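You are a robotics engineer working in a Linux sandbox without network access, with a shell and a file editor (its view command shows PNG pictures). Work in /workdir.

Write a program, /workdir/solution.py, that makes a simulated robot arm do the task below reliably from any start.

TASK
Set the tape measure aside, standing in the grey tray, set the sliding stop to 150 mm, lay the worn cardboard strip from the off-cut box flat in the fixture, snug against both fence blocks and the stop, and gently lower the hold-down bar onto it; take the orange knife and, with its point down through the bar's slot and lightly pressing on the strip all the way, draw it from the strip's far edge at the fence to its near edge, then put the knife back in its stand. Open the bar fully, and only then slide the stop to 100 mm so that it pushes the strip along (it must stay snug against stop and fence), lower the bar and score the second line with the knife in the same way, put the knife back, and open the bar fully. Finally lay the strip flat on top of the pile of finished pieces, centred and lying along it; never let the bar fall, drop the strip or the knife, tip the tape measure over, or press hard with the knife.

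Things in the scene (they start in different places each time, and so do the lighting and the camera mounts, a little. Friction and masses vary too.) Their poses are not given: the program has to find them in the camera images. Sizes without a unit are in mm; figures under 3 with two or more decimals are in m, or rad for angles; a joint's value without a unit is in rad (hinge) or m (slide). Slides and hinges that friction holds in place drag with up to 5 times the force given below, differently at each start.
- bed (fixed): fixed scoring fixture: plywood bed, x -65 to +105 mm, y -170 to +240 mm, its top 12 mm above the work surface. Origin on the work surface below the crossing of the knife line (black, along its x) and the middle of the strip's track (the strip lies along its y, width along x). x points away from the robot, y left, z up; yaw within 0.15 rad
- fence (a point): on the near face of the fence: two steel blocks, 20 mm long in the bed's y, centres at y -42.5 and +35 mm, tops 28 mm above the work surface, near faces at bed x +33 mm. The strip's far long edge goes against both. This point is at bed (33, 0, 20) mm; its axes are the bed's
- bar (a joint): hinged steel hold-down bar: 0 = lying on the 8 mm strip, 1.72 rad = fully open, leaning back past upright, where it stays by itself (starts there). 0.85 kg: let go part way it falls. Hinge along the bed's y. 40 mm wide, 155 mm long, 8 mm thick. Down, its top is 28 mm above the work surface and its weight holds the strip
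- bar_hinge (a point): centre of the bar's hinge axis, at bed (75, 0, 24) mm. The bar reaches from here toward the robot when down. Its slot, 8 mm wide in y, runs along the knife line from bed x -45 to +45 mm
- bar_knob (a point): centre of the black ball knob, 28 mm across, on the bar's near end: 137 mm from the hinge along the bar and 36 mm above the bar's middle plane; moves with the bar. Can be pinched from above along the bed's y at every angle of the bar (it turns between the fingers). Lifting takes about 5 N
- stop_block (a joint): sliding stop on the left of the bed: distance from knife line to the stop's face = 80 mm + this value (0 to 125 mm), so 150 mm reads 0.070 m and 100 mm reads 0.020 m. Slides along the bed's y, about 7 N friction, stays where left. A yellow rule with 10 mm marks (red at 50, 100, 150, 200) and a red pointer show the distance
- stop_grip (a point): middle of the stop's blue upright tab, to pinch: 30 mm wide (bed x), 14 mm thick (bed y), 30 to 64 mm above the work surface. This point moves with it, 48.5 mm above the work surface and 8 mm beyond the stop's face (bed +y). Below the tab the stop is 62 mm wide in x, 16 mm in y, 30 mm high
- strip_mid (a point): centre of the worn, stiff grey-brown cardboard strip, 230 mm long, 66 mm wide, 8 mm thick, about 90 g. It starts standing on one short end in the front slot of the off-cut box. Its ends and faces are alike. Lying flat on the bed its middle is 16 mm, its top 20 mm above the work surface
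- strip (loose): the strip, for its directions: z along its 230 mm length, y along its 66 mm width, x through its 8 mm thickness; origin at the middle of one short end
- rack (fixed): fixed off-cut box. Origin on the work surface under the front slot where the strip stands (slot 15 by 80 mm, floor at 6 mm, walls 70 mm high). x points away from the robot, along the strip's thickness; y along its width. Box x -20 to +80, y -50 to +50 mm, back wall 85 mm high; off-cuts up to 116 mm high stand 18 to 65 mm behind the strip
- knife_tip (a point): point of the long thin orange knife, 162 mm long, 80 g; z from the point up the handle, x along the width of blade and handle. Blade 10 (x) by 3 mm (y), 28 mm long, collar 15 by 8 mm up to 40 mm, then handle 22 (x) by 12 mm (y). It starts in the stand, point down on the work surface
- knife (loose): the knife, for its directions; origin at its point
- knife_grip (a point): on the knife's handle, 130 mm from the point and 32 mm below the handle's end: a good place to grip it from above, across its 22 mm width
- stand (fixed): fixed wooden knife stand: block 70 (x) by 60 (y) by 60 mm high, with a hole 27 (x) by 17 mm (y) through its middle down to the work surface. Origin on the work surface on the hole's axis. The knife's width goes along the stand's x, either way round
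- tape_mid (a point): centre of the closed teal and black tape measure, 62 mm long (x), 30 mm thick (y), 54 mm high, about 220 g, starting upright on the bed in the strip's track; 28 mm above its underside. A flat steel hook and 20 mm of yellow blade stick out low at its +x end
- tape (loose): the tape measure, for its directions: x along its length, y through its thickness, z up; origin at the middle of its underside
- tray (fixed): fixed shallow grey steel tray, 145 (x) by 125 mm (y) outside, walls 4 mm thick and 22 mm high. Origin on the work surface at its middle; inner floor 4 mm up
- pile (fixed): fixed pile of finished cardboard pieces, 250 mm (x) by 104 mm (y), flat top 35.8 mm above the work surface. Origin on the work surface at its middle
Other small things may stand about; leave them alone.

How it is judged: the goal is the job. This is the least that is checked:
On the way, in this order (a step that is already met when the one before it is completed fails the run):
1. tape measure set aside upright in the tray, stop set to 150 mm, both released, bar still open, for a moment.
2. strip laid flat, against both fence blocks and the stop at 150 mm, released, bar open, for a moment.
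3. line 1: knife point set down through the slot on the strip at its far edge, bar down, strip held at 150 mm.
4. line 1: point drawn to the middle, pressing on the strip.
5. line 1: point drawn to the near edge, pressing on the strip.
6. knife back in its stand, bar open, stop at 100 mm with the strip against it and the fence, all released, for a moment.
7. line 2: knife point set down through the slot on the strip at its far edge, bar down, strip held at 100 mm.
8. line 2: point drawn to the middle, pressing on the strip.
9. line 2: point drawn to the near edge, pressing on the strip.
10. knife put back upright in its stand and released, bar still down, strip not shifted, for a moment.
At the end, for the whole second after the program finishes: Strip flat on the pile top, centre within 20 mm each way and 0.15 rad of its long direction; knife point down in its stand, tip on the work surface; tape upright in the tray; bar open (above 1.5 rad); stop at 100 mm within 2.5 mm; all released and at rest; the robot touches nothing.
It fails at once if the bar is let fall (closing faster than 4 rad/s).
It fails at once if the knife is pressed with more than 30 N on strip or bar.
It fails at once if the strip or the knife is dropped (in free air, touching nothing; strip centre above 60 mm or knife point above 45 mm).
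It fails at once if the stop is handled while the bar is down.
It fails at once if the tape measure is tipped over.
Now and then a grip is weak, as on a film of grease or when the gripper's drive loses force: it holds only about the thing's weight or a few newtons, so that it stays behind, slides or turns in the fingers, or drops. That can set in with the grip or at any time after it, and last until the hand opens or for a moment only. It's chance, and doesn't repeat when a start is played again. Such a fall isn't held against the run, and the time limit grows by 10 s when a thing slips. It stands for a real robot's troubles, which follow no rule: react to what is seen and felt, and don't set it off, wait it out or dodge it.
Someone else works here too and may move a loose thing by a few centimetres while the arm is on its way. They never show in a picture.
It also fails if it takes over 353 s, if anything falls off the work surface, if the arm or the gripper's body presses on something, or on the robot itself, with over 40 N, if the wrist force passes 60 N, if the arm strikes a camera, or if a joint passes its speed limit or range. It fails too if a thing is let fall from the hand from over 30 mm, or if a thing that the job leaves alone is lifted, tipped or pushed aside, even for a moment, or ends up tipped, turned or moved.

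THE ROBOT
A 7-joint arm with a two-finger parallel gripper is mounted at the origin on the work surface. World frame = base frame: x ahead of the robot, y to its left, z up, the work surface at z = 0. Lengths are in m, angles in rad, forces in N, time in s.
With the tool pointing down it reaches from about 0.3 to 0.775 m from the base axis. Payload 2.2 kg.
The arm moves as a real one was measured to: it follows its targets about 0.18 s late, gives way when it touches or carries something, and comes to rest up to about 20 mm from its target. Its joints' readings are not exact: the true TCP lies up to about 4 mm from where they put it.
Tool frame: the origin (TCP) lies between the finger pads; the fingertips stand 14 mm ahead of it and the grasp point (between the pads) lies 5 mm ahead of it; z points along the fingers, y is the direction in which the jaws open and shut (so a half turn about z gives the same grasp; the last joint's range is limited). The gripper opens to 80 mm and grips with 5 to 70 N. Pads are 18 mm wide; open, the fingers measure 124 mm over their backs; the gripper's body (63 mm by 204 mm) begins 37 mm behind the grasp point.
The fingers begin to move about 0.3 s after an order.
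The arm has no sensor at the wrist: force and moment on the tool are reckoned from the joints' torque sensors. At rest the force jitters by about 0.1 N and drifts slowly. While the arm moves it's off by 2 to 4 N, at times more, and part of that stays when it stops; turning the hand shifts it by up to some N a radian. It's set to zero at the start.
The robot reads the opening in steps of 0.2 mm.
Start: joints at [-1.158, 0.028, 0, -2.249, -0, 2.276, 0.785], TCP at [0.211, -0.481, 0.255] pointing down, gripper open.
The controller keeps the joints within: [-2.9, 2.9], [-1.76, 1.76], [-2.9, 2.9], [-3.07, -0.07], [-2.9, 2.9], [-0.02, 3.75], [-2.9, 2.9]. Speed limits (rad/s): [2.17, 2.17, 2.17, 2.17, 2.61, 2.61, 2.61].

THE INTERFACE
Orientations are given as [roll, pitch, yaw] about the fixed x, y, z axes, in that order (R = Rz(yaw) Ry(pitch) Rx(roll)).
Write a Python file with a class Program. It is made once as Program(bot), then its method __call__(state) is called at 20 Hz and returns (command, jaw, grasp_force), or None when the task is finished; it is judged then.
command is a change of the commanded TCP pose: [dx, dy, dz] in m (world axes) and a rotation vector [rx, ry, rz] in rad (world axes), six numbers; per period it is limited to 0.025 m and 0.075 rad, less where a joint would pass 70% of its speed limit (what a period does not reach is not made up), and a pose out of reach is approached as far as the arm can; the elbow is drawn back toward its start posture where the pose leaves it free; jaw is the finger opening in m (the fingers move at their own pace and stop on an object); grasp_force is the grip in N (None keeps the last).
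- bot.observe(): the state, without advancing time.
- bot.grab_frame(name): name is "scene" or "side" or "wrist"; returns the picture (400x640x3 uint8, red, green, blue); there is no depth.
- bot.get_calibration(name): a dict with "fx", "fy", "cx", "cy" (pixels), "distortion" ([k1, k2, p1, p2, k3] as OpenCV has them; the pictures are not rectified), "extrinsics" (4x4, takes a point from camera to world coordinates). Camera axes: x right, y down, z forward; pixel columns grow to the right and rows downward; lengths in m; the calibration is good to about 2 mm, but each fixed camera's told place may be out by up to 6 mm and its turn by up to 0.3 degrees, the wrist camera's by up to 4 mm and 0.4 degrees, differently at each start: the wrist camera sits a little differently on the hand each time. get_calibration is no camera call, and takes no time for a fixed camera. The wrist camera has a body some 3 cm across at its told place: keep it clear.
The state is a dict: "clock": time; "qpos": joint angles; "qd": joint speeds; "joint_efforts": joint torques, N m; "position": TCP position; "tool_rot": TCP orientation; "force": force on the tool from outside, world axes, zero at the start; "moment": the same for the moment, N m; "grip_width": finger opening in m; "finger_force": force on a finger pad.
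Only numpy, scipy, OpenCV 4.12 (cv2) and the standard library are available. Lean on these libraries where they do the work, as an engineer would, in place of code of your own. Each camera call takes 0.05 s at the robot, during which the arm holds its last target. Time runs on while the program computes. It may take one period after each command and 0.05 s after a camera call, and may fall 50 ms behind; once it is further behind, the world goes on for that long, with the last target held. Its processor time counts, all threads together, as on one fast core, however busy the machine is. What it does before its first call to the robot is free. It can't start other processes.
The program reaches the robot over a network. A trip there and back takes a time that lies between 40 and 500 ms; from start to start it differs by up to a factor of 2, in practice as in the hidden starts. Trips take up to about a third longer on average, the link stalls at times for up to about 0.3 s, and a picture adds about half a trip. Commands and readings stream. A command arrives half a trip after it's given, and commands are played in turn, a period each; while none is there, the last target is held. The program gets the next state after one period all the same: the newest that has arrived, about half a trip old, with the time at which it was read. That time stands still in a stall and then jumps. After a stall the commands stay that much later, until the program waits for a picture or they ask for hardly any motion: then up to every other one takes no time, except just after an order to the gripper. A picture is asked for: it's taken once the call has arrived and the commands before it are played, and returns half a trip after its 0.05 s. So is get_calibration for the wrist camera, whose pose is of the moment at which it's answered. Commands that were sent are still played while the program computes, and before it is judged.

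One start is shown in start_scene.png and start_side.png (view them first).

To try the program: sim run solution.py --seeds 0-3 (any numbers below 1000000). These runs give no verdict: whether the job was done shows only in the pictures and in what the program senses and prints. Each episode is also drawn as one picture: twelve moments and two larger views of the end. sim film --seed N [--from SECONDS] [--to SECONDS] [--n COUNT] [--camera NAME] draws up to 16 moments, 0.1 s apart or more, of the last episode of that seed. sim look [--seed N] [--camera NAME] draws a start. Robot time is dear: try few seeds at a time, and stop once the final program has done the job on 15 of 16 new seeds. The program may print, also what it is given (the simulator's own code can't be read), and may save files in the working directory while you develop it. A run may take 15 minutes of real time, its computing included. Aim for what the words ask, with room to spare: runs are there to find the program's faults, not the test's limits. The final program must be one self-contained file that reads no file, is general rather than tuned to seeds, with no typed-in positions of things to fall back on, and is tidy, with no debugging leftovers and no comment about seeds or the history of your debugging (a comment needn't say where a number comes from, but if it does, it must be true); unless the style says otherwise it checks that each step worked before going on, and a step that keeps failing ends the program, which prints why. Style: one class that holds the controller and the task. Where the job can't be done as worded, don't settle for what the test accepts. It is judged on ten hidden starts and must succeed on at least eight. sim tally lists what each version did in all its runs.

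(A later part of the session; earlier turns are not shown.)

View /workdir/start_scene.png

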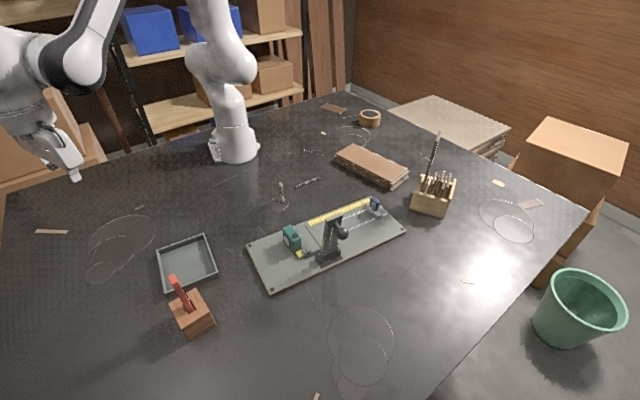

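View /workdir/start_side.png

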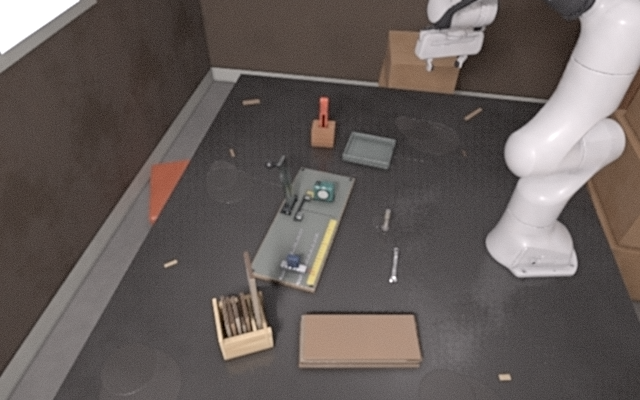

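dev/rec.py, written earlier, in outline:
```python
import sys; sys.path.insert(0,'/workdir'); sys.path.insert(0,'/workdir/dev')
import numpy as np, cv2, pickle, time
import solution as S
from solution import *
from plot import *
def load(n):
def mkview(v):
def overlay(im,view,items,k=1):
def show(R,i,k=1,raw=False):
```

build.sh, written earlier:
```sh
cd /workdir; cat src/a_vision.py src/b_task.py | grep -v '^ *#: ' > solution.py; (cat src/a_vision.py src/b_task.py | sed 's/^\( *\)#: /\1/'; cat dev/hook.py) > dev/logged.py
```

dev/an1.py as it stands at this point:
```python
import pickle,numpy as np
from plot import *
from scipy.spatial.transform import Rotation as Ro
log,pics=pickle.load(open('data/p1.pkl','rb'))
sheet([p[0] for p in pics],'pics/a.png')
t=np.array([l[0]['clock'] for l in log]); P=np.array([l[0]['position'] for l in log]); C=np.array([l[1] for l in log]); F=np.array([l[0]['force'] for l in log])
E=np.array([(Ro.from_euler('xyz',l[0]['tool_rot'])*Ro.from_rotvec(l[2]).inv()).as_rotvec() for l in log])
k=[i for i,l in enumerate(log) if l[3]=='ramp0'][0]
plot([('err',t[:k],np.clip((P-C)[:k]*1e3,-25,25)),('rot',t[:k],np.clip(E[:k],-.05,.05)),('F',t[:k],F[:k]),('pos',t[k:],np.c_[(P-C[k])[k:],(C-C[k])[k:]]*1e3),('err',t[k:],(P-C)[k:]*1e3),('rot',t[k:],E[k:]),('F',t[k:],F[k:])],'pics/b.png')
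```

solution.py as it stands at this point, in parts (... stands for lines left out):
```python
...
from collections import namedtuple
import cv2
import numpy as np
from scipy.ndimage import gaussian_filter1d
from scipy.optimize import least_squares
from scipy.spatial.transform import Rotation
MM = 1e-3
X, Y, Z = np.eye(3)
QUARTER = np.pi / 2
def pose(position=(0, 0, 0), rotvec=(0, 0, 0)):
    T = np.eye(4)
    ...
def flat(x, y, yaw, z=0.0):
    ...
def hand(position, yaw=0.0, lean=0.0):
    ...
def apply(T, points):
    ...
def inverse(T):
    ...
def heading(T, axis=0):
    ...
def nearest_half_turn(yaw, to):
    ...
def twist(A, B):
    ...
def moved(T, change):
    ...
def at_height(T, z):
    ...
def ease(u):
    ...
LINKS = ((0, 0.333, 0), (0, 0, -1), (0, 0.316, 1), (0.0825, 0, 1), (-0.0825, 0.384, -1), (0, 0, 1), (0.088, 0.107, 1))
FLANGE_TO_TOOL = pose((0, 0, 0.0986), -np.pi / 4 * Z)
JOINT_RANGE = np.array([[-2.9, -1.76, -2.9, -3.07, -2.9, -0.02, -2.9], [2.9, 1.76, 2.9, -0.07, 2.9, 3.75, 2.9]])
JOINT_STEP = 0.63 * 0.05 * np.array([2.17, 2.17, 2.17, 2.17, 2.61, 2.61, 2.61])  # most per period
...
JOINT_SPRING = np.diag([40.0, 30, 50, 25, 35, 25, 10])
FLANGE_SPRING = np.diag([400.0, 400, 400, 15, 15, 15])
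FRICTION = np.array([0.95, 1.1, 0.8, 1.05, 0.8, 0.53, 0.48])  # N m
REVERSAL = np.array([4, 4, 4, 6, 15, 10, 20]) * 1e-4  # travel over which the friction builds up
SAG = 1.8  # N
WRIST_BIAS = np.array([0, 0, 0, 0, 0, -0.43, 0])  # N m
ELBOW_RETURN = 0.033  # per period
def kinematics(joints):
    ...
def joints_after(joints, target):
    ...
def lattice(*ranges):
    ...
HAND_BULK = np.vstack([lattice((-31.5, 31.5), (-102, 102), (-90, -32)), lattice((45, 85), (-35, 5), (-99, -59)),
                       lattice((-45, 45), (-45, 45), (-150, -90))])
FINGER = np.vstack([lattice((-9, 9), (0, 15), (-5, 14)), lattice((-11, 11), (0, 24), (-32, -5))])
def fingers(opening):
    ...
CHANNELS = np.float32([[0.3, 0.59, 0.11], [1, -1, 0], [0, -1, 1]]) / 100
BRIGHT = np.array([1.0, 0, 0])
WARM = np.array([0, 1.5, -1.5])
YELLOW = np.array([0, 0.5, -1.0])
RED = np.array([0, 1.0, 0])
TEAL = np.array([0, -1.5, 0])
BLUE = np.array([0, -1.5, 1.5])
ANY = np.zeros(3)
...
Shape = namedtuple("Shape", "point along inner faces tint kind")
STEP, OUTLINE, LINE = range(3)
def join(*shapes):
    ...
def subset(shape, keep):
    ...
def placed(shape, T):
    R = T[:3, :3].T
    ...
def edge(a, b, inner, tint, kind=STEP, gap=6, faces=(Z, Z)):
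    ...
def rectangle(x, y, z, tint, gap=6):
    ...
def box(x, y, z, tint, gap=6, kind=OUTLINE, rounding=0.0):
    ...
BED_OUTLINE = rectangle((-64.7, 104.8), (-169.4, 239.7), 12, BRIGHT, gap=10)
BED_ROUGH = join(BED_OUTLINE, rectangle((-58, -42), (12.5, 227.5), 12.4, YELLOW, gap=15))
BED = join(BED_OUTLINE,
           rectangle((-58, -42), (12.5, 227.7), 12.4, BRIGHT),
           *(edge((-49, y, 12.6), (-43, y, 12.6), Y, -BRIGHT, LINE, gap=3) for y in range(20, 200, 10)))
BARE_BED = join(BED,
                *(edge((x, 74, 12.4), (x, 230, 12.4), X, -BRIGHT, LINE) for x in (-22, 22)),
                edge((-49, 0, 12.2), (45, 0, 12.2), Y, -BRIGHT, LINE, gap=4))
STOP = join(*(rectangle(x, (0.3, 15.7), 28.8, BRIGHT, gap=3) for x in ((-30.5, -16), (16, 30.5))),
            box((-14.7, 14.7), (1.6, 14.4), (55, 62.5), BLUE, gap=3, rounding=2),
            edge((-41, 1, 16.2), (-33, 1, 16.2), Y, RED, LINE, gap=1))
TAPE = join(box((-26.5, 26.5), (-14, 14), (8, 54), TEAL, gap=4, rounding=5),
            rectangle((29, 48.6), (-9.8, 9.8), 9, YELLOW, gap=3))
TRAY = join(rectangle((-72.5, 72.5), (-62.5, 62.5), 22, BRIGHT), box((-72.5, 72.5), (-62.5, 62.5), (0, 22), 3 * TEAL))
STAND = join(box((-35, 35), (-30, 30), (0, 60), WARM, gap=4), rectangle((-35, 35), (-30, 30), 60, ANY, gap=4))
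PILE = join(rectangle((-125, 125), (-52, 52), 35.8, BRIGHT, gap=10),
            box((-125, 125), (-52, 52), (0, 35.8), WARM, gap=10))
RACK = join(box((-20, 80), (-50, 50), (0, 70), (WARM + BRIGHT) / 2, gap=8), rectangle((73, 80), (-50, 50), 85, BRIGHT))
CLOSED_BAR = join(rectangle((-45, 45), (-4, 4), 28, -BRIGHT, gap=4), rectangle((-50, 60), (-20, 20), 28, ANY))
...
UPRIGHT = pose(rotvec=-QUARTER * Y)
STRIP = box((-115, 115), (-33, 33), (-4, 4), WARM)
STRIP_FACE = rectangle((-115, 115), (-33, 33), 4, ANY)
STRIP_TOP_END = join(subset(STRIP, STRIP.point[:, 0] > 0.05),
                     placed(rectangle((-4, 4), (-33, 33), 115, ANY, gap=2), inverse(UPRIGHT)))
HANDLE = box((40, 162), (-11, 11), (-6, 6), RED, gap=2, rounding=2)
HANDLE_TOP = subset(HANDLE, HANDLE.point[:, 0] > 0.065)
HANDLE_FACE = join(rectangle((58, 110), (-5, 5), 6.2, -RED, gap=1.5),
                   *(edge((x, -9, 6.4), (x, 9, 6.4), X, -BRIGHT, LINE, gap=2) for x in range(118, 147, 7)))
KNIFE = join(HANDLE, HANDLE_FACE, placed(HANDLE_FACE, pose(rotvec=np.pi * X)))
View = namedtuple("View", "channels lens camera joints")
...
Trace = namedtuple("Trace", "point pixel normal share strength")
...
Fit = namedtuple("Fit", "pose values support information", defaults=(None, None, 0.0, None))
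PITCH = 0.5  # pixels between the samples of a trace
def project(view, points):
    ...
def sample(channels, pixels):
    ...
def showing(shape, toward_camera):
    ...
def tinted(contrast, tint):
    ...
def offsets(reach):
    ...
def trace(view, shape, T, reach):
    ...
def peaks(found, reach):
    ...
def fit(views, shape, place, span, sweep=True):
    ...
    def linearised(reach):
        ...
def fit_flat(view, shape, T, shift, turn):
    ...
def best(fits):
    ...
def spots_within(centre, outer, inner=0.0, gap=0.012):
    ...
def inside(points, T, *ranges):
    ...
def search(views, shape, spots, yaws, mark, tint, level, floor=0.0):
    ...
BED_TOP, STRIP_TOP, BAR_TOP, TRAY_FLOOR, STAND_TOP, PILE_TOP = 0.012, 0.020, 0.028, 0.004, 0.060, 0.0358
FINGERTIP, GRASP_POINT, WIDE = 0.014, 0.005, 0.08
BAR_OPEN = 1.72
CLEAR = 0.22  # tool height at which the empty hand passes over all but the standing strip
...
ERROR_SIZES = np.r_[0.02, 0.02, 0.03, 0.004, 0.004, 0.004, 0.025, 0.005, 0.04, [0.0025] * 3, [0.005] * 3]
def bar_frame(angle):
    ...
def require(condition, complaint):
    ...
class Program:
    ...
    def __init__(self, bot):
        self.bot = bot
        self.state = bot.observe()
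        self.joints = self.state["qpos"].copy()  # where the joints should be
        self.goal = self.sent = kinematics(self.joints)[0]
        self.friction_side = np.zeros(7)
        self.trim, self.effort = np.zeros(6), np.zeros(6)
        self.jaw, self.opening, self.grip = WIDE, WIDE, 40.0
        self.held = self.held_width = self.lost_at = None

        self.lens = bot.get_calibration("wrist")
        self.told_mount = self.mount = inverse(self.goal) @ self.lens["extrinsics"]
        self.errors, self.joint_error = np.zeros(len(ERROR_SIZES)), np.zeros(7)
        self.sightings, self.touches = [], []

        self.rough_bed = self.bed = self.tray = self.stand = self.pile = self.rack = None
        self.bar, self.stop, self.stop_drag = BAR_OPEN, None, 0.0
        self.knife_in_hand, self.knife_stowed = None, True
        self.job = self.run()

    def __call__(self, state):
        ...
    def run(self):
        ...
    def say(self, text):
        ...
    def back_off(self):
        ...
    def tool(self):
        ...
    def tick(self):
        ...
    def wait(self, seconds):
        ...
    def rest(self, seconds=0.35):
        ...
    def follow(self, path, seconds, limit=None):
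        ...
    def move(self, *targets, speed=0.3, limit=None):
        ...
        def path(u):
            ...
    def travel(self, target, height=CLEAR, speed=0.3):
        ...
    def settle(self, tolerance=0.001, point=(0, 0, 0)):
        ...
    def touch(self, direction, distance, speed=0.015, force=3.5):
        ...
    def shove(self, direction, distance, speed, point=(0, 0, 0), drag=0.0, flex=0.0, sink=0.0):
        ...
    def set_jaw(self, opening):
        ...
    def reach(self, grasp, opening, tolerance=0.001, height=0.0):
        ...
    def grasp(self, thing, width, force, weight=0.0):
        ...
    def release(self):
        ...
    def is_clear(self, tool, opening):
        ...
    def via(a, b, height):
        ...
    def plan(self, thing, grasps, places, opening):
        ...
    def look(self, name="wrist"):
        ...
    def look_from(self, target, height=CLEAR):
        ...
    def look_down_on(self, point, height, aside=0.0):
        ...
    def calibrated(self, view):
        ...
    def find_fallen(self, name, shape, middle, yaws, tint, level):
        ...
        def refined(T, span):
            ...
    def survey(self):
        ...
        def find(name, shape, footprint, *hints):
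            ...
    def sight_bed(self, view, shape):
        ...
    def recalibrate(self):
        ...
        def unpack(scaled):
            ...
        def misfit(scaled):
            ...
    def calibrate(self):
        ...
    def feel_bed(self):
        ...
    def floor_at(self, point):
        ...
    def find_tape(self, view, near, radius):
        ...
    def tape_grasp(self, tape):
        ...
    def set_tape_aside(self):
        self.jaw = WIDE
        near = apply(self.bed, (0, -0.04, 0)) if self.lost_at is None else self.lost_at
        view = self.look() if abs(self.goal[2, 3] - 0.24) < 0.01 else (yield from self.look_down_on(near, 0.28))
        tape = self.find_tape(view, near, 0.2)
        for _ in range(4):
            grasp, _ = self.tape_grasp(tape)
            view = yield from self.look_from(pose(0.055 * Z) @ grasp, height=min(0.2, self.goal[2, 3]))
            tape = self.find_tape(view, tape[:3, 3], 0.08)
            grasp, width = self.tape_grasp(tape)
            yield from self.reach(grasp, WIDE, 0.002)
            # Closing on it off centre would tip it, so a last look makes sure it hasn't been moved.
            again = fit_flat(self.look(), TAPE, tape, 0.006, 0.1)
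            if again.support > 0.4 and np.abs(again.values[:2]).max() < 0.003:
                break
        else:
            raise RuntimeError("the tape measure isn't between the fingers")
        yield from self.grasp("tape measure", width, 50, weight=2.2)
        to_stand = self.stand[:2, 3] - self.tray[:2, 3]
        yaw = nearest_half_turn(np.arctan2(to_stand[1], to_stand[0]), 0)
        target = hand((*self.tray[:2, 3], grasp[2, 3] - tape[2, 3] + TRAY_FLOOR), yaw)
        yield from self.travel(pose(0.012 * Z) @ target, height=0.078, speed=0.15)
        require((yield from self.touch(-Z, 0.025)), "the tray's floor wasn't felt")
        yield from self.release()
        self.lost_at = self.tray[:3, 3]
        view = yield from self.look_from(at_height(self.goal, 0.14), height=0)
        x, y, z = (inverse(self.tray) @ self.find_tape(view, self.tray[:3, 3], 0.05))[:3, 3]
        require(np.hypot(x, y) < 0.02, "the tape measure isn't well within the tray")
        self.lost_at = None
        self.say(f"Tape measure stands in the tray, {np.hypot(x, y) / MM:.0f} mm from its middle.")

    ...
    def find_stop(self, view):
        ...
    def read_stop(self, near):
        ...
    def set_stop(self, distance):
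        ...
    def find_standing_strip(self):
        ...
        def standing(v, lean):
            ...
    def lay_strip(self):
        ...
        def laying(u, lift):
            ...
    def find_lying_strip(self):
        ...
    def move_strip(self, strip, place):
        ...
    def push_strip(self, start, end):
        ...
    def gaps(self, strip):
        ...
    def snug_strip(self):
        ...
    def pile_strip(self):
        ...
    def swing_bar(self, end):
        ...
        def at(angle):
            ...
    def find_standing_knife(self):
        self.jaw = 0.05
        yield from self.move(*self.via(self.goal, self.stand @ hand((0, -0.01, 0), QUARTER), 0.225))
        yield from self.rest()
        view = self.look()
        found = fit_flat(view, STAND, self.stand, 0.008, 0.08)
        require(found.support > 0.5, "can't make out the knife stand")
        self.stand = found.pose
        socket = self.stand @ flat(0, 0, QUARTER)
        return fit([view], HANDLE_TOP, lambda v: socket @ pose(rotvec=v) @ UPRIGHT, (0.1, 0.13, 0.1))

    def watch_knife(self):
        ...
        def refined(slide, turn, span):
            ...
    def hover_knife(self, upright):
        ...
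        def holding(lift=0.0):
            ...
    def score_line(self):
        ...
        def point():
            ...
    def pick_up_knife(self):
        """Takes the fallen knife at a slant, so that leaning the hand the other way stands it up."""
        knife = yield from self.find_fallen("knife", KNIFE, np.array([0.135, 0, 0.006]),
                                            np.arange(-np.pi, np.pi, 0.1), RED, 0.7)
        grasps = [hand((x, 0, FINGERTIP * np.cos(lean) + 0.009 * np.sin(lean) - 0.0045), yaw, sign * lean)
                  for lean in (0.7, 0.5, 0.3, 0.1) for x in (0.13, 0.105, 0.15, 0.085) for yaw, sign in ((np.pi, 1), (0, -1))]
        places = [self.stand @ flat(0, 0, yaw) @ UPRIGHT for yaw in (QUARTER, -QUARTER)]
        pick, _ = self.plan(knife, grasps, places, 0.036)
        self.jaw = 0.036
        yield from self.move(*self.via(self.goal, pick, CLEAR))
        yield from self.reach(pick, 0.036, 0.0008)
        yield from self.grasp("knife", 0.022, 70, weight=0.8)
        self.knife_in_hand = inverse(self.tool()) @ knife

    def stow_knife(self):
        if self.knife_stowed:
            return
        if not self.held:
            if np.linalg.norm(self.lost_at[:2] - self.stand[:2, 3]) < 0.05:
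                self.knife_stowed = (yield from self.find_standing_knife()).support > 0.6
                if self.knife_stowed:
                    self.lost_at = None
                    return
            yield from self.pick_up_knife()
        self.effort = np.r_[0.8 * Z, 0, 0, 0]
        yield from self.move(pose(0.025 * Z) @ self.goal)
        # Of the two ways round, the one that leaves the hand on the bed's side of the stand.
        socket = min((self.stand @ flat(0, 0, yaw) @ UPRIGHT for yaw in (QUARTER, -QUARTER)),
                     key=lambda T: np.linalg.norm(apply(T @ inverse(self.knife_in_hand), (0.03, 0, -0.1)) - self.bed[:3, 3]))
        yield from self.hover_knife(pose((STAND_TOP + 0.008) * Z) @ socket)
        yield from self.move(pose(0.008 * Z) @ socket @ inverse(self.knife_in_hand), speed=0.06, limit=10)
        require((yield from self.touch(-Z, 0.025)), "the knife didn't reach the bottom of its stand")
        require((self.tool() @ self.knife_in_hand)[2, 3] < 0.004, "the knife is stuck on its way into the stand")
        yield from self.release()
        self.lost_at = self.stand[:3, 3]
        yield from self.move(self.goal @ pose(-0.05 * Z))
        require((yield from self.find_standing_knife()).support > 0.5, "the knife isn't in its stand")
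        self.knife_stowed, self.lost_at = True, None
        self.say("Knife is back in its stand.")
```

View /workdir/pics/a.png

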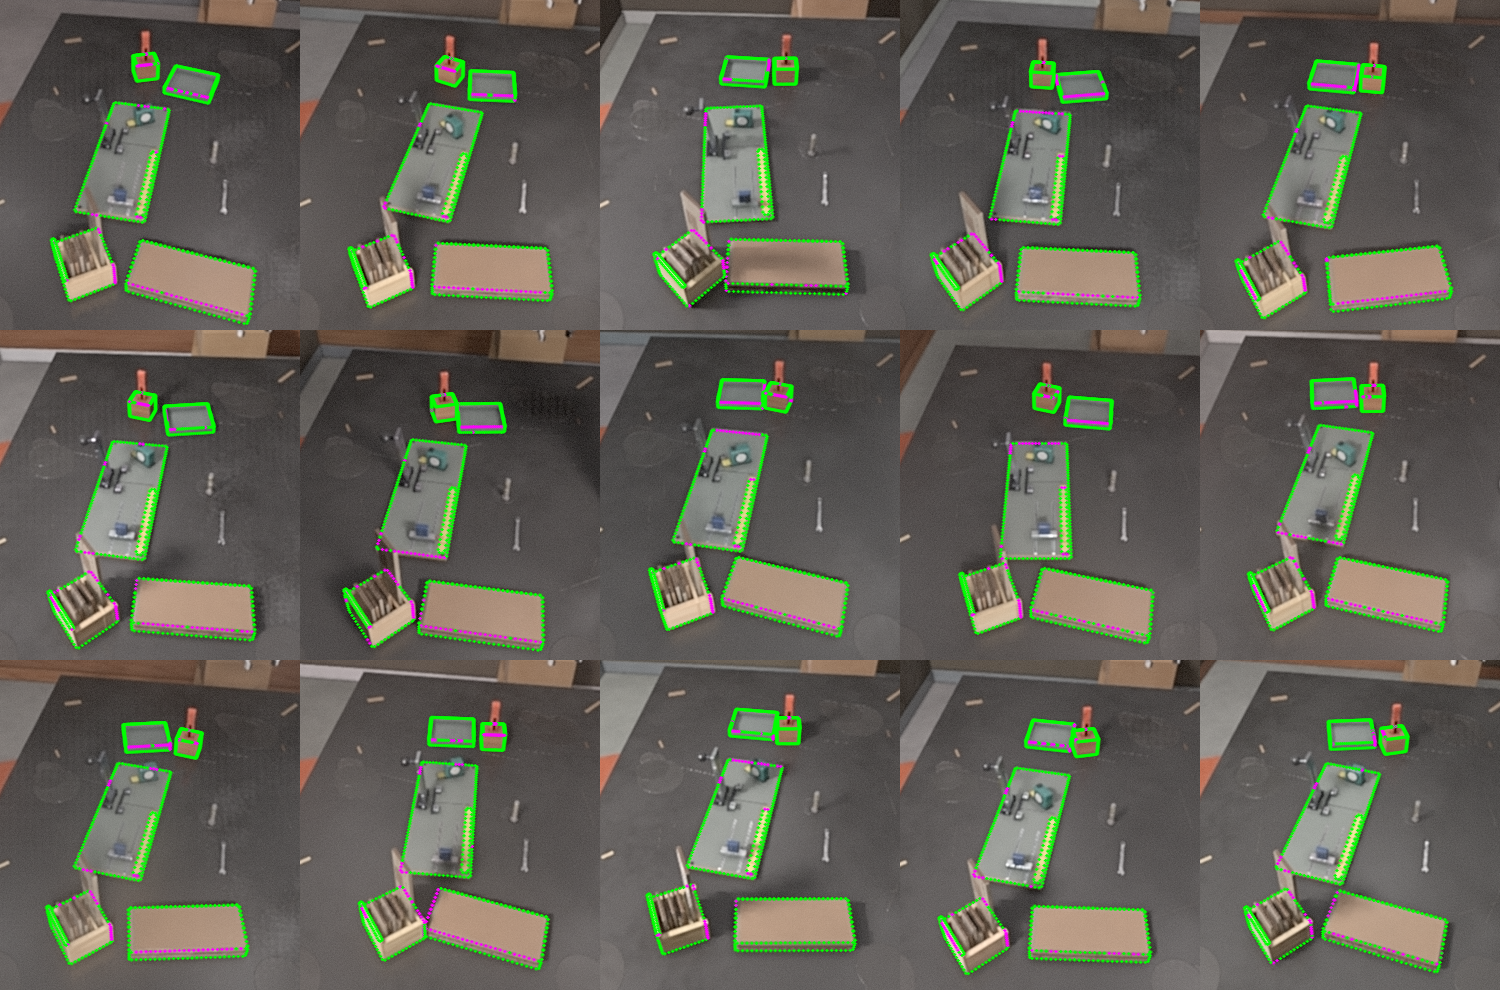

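```bash
cd /workdir; python3 - <<'E'
s=open('src/b_task.py').read()
s=s.replace('''        view = self.look() if abs(self.goal[2, 3] - 0.24) < 0.01 else (yield from self.look_down_on(near, 0.28))
''','''        view = yield from self.look_down_on(near, 0.25)
''').replace("near = apply(self.bed, (0, -0.04, 0)) if","near = apply(self.bed, (0, -0.02, 0)) if")
a=s.index("        # Of the two ways round"); b=s.index('        require((yield from self.touch(-Z, 0.025)), "the knife didn')
s=s[:a]+'''        yield from self.hover_knife(pose((STAND_TOP + 0.008) * Z) @ self.socket)
        yield from self.move(pose(0.008 * Z) @ self.socket @ inverse(self.knife_in_hand), speed=0.06, limit=10)
'''+s[b:]
s=s.replace("pick, _ = self.plan(knife,","pick, self.socket = self.plan(knife,")
s=s.replace('''        socket = self.stand @ flat(0, 0, QUARTER)
        return fit([view], HANDLE_TOP, lambda v: socket @ pose(rotvec=v) @ UPRIGHT, (0.1, 0.13, 0.1))''','''        self.socket = self.stand @ flat(0, 0, QUARTER) @ UPRIGHT
        return fit([view], HANDLE_TOP, lambda v: self.socket @ pose(rotvec=v), (0.1, 0.13, 0.1))''')
s=s.replace("self.knife_in_hand, self.knife_stowed = None, True","self.socket = None  # the knife's pose when it is put into the stand\n        self.knife_in_hand, self.knife_stowed = None, True")
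open('src/b_task.py','w').write(s)
E
sh dev/build.sh
cat > dev/an13.py <<'E'
from rec import *
ims=[]
OLD=inverse(flat(0,0,QUARTER)@UPRIGHT)
for n in (5,7,8):
    R=load(n); V=R['view']
    for i,v in enumerate(V):
        if v[8]=='look_from<score_line' and V[i+1][8]=='score_line<run':
            f=[f for f in R['fit'] if f[0]==i][-1]; H=inverse(V[i+1][6])@f[3]@flat(0,0,QUARTER)@UPRIGHT
            for k in range(i+2,i+7):
                view=mkview(V[k]); tool=V[k][6]
                g=fit([view],KNIFE,lambda v:tool@pose(v[:3],(v[3],v[4],0))@H,(.003,.001,.003,.01,.03))
                c=fit_flat(view,CLOSED_BAR,V[k][7],.002,.005)
                print(n,k,g.values*1e3,round(g.support,2),(inverse(tool)@g.pose-H)[:3,3]*1e3,apply(inverse(V[k][7]),g.pose[:3,3])*1e3,'bar',round(c.support,2),c.values*1e3)
                if k in(i+2,i+4) : ims.append(overlay(V[k][1],view,[(None,KNIFE,g.pose)],2)[330:,480:960])
        if v[8]=='look_from<calibrate': print('open',round(fit_flat(mkview(v),CLOSED_BAR,V[-1][7],.002,.005).support,2),end=' ')
        if v[8]=='look_from<lay_strip':
            rack=max([f for f in R['fit'] if f[0]==i][:-1],key=lambda f:f[5])[3]
            for lean in(-.07,0,.07):
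                g=fit([mkview(v)],STRIP_TOP_END,lambda v:rack@pose((0,v[0],.006),(0,lean+v[1],v[2]))@pose(.115*Z)@UPRIGHT,(.012,.04,.08)); print('strip',lean,g.values,round(g.support,2))
sheet(ims,'pics/a.png',4)
E
python3 dev/an13.py
```

View /workdir/pics/a.png

```text
open 0.0 open 0.3 open 0.21 open 0.22 open 0.3 strip -0.07 [-0.003  0.018  0.   ] 0.46
strip 0 [ 0.001 -0.018 -0.005] 0.84
strip 0.07 [ 0.003  0.023 -0.04 ] 0.29
5 22 [-1.169  0.46   1.158  1.765 10.859] 0.99 [0.291 0.223 1.105] [  41.301 -340.468  108.706] bar 0.0 [0. 0. 0.]
5 23 [-2.263  0.537  2.407  1.656 16.979] 0.99 [0.019 0.315 2.318] [31.429  0.459 30.272] bar 0.78 [ 0.612  0.863 -3.292]
5 24 [-2.275  0.535  2.39   4.414 17.474] 0.99 [ 0.074 -0.058  2.297] [30.517  0.376 16.893] bar 0.84 [ 0.588  0.684 -2.036]
5 25 [-2.105  0.424  2.144  1.885 16.241] 0.99 [0.078 0.171 2.06 ] [-31.402   0.388  16.884] bar 0.88 [ 0.095  0.559 -2.604]
5 26 [-0.71   0.331  0.573 -0.296  2.442] 0.99 [-0.381  0.371  0.563] [  40.456 -340.179   66.98 ] bar 0.0 [0. 0. 0.]
5 35 [-0.925  0.5    0.952 -1.668 12.268] 0.99 [0.726 0.725 0.878] [  41.363 -339.55   108.833] bar 0.0 [0. 0. 0.]
5 36 [-1.986  0.649  2.199 -0.488 17.525] 0.99 [0.372 0.715 2.087] [31.81   0.829 30.448] bar 0.83 [ 0.668  0.885 -3.025]
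5 37 [-1.969  0.632  2.147  1.735 17.331] 0.99 [0.363 0.399 2.035] [30.905  0.662 17.137] bar 0.79 [ 0.583  0.848 -2.619]
5 38 [-1.992  0.554  2.158 -0.779 17.217] 0.99 [0.324 0.659 2.048] [-30.993   0.586  16.867] bar 0.88 [ 0.052  0.632 -3.021]
5 39 [-0.713  0.446  0.689 -2.401  8.81 ] 0.99 [0.473 0.769 0.639] [  40.526 -339.282   66.887] bar 0.0 [0. 0. 0.]
open 0.0 open 0.36 open 0.18 open 0.24 open 0.39 strip -0.07 [-0.004  0.016 -0.004] 0.42
strip 0 [ 0.    -0.018 -0.004] 0.9
strip 0.07 [-0.003 -0.021 -0.008] 0.34
7 22 [-1.847  0.788  2.331  0.575  7.598] 0.99 [-0.826  0.711  2.38 ] [ -76.955 -316.822  106.763] bar 0.0 [0. 0. 0.]
7 23 [-2.208  0.793  2.704  0.759  9.662] 0.99 [-0.91   0.691  2.764] [31.642 -0.802 30.2  ] bar 0.79 [ 0.26   0.628 -1.256]
7 24 [-2.21   0.761  2.684  3.845  8.845] 0.99 [-1.022  0.244  2.737] [32.206 -0.824 16.709] bar 0.72 [ 0.154  0.617 -2.251]
7 25 [-2.048  0.773  2.419  1.56   9.862] 0.98 [-0.722  0.564  2.48 ] [-31.044  -0.078  16.917] bar 0.88 [-0.17   0.433 -2.756]
7 26 [-1.879  0.764  2.382  0.094  7.717] 0.99 [-0.842  0.751  2.431] [ -77.026 -317.466   66.097] bar 0.0 [0. 0. 0.]
7 35 [-1.765  0.755  2.072  1.584 -6.045] 0.99 [-2.576  0.543  2.014] [ -76.81  -318.41   107.451] bar 0.0 [0. 0. 0.]
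7 36 [-2.222  0.754  2.533  1.507 -3.439] 0.99 [-2.684  0.552  2.5  ] [31.477 -2.549 30.387] bar 0.74 [ 0.287  0.717 -0.396]
7 37 [-2.324  0.755  2.653  3.916 -3.719] 0.98 [-2.823  0.23   2.616] [32.055 -2.586 16.924] bar 0.81 [ 0.158  0.721 -1.416]
7 38 [-2.331  0.788  2.625  1.853 -2.169] 0.99 [-2.622  0.54   2.604] [-34.086  -2.276  16.61 ] bar 0.89 [-0.307  0.387 -2.554]
7 39 [-1.862  0.725  2.213  0.515 -5.808] 0.99 [-2.641  0.656  2.158] [ -76.724 -319.111   66.213] bar 0.0 [0. 0. 0.]
open 0.0 open 0.3 open 0.16 open 0.23 open 0.38 strip -0.07 [-0.004  0.015 -0.006] 0.45
strip 0 [ 0.    -0.019 -0.002] 0.87
strip 0.07 [ 0.001  0.016 -0.003] 0.32
8 23 [-1.083 -0.112  1.016 -2.182  0.368] 0.98 [-1.034  0.182  1.018] [  37.718 -330.509  108.23 ] bar 0.0 [0. 0. 0.]
8 24 [-1.979 -0.131  2.06  -2.937 10.091] 0.99 [-0.62   0.264  2.132] [30.97  -0.503 30.745] bar 0.8 [0.386 0.57  0.287]
8 25 [-1.933 -0.179  1.984 -0.983  9.967] 0.99 [-0.591 -0.046  2.056] [31.255 -0.667 17.146] bar 0.74 [ 0.268  0.555 -1.253]
8 26 [-2.064 -0.136  2.128 -3.125 10.131] 0.98 [-0.699  0.285  2.201] [-31.166  -1.048  16.774] bar 0.84 [-0.189  0.601 -2.256]
8 27 [-1.392 -0.034  1.435 -1.183  2.532] 0.97 [-1.051  0.126  1.455] [  36.422 -330.865   67.322] bar 0.0 [0. 0. 0.]
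8 36 [-2.389 -0.436  2.015  1.473  6.003] 0.99 [-1.582 -0.634  2.065] [  36.638 -330.624  107.69 ] bar 0.0 [0. 0. 0.]
8 37 [-2.556 -0.588  2.102 -1.537  3.969] 0.99 [-2.023 -0.382  2.132] [30.016 -1.694 30.446] bar 0.71 [ 0.389  0.602 -0.974]
8 38 [-2.551 -0.583  2.075  1.53   4.397] 0.99 [-1.961 -0.789  2.113] [30.553 -1.86  17.022] bar 0.76 [0.27  0.666 0.151]
8 39 [-2.565 -0.571  2.077 -0.893  5.423] 0.99 [-1.836 -0.451  2.119] [-34.897  -1.815  16.577] bar 0.79 [-0.107  0.821 -2.36 ]
8 40 [-2.45  -0.453  2.101  1.153  5.445] 0.99 [-1.719 -0.608  2.146] [  35.805 -331.196   66.555] bar 0.0 [0. 0. 0.]
```

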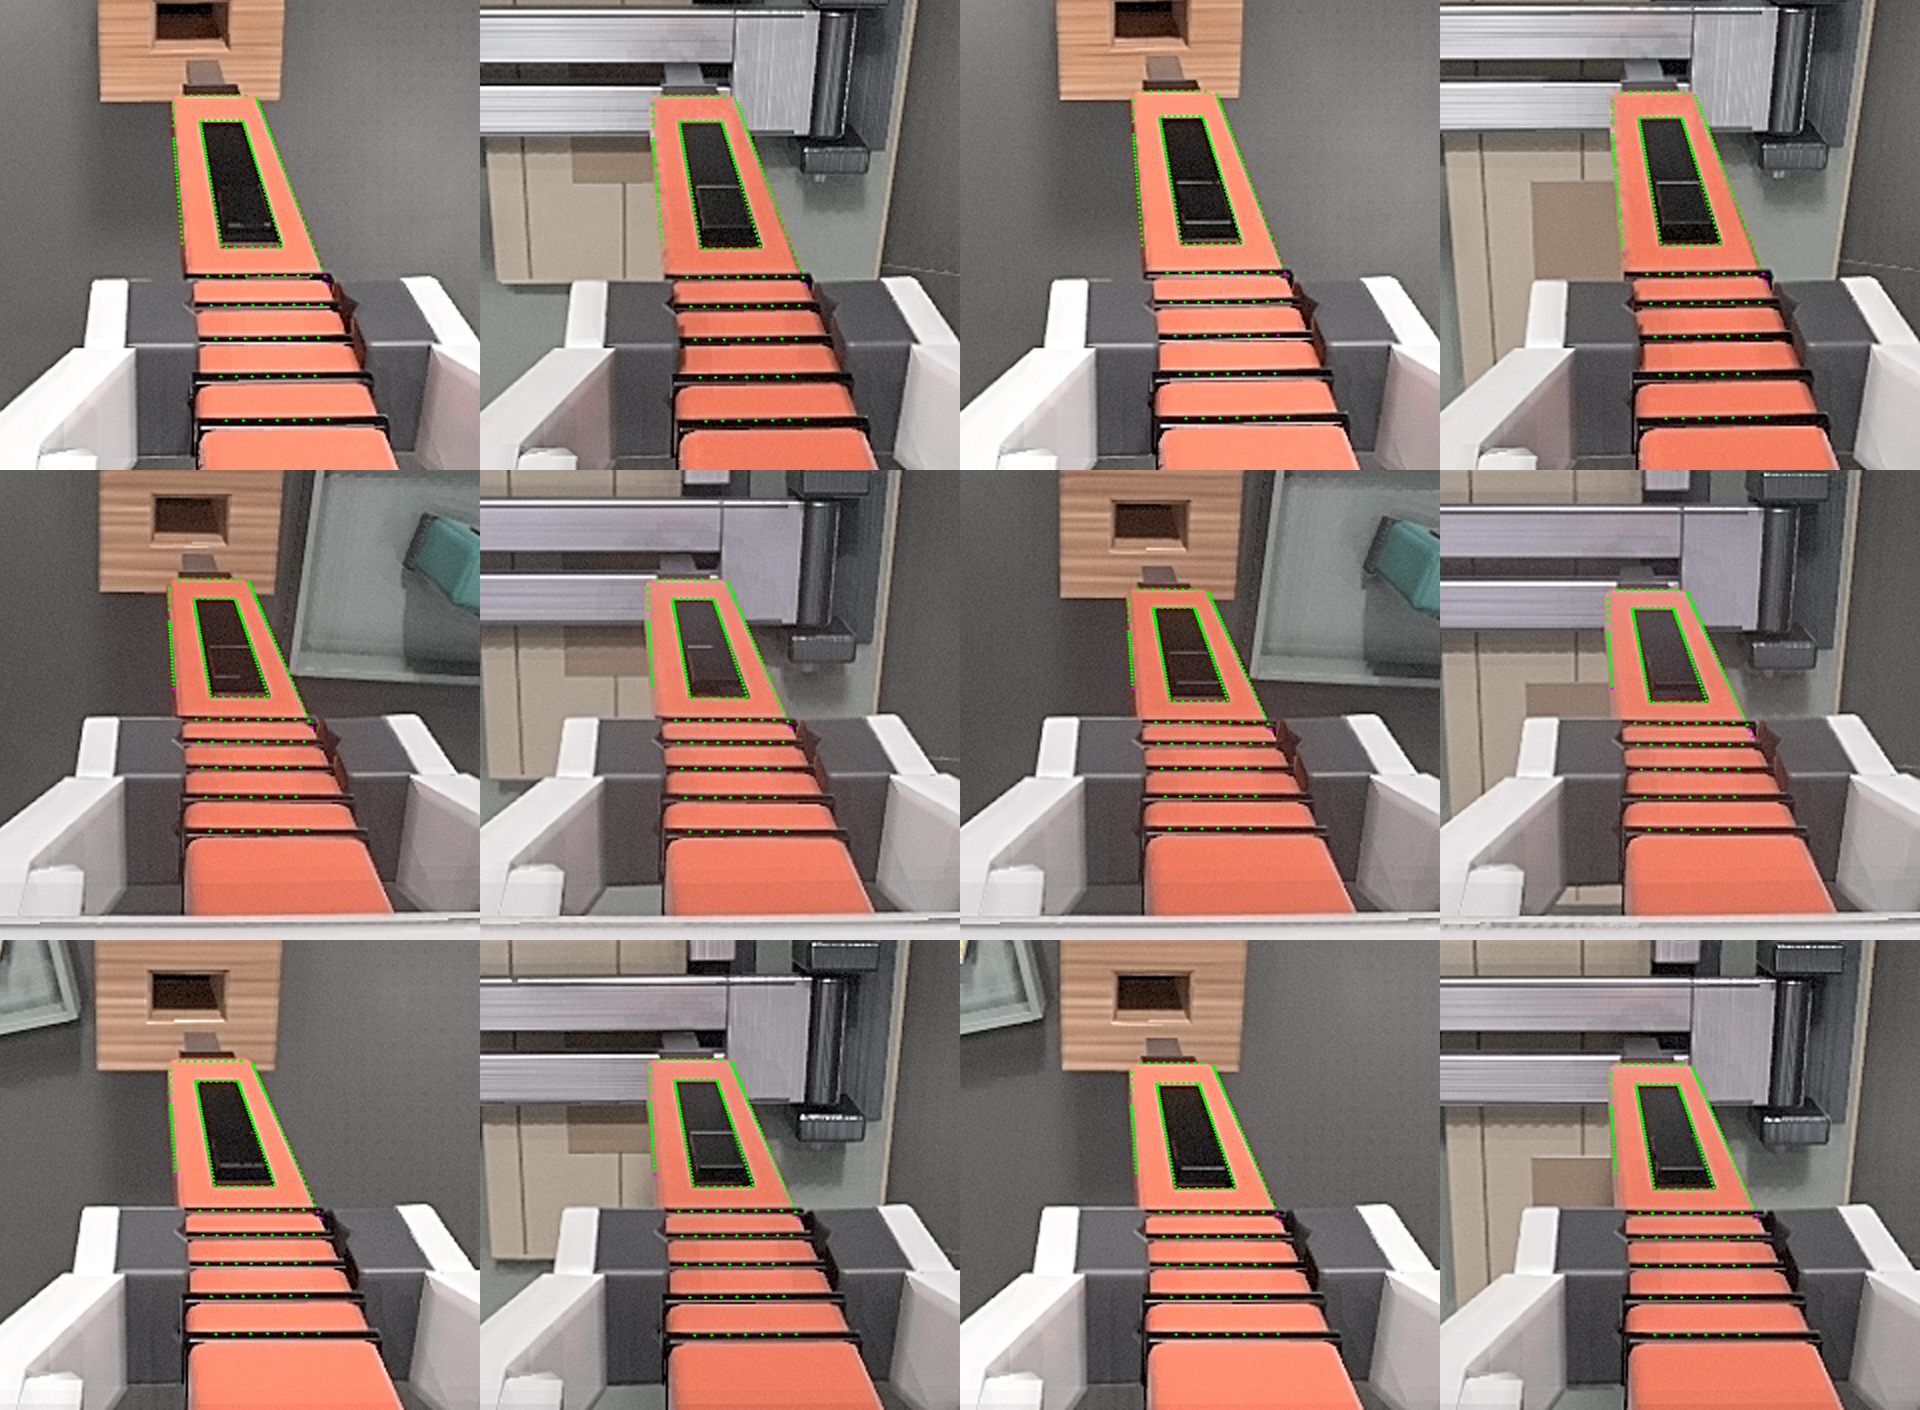

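```bash
cd /workdir; cat > dev/an14.py <<'E'
from rec import *
def shape(p):
    w,hb,g0,g1,gw,r0,rp=p
    return join(box((hb,162),(-w,w),(-6,6),RED,gap=2.01,rounding=2),rectangle((g0,g1),(-gw,gw),6.2,-RED,gap=1.52),*(edge((r0+k*rp,-9,6.4),(r0+k*rp,9,6.4),X,-BRIGHT,LINE,gap=2) for k in range(5)))
extra=join(edge((0,-4,1.5),(0,4,1.5),X,ANY,gap=1),edge((28,-6,4),(28,6,4),X,-BRIGHT,gap=2))
p0=np.array([11,40,58,110,5,118,7.]); obs=[]; Hs=[]
for n in (5,7,8):
    R=load(n); V=R['view']
    for i,v in enumerate(V):
        if v[8]=='look_from<score_line' and V[i+1][8]=='score_line<run':
            f=[f for f in R['fit'] if f[0]==i][-1]; H=inverse(V[i+1][6])@f[3]@flat(0,0,QUARTER)@UPRIGHT; Hs.append(H)
            for k in (i+2,i+3,i+4,i+6):
                view=mkview(V[k]); tool=V[k][6]
                g=fit([view],KNIFE,lambda v:tool@pose(v[:3],(v[3],v[4],0))@H,(.003,.001,.003,.01,.03))
                for sh,isx in ((shape(p0),0),(extra,1)):
                    if isx and k!=i+2: continue
                    t=trace(view,sh,g.pose,3 if isx else 1); o,w=peaks(t,3 if isx else 1); ok=w>.3
                    idx=np.array([np.argmin(np.abs(sh.point-q).sum(1)) for q in t.point])
                    if isx: print(n,k,np.round(o,1))
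                    obs.append((len(Hs)-1,view,tool,isx,idx[ok],(t.pixel+o[:,None]*t.normal)[ok],t.normal[ok],t.share[ok]))
base=shape(p0).point; D=np.array([(shape(p0+d*1e-3).point-base)/1e-3 for d in np.eye(7)])
def res(x):
    pts=base+np.tensordot(x[:7],D,1); P=x[7:].reshape(-1,5)*1e-3; out=[]
    for h,view,tool,isx,idx,px,nr,sh in obs:
        T=tool@pose(P[h,:3],(P[h,3],P[h,4],0))@Hs[h]
        out.append(((project(view,apply(T,(extra.point if isx else pts)[idx]))-px)*nr).sum(1)*np.sqrt(sh)*(3 if isx else 1))
    return np.r_[np.concatenate(out),(P[:,2]*1e3+.3)*30,x[:7]*.3]
r=least_squares(res,np.zeros(7+5*len(Hs)),loss='soft_l1',f_scale=.5); print(p0+r.x[:7]); print(r.x[7:].reshape(-1,5))
for H,P in zip(Hs,r.x[7:].reshape(-1,5)*1e-3): print((pose(P[:3],(P[3],P[4],0))@H-H)[:3,3]*1e3)
E
python3 dev/an14.py
```

```text
Traceback (most recent call last):
  File "/workdir/dev/an14.py", line 17, in <module>
    t=trace(view,sh,g.pose,3 if isx else 1); o,w=peaks(t,3 if isx else 1); ok=w>.3
                                                 ~~~~~^^^^^^^^^^^^^^^^^^^
  File "/workdir/solution.py", line 283, in peaks
    s, rows = found.strength, np.arange(len(found.strength))
              ^^^^^^^^^^^^^^
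AttributeError: 'NoneType' object has no attribute 'strength'
```

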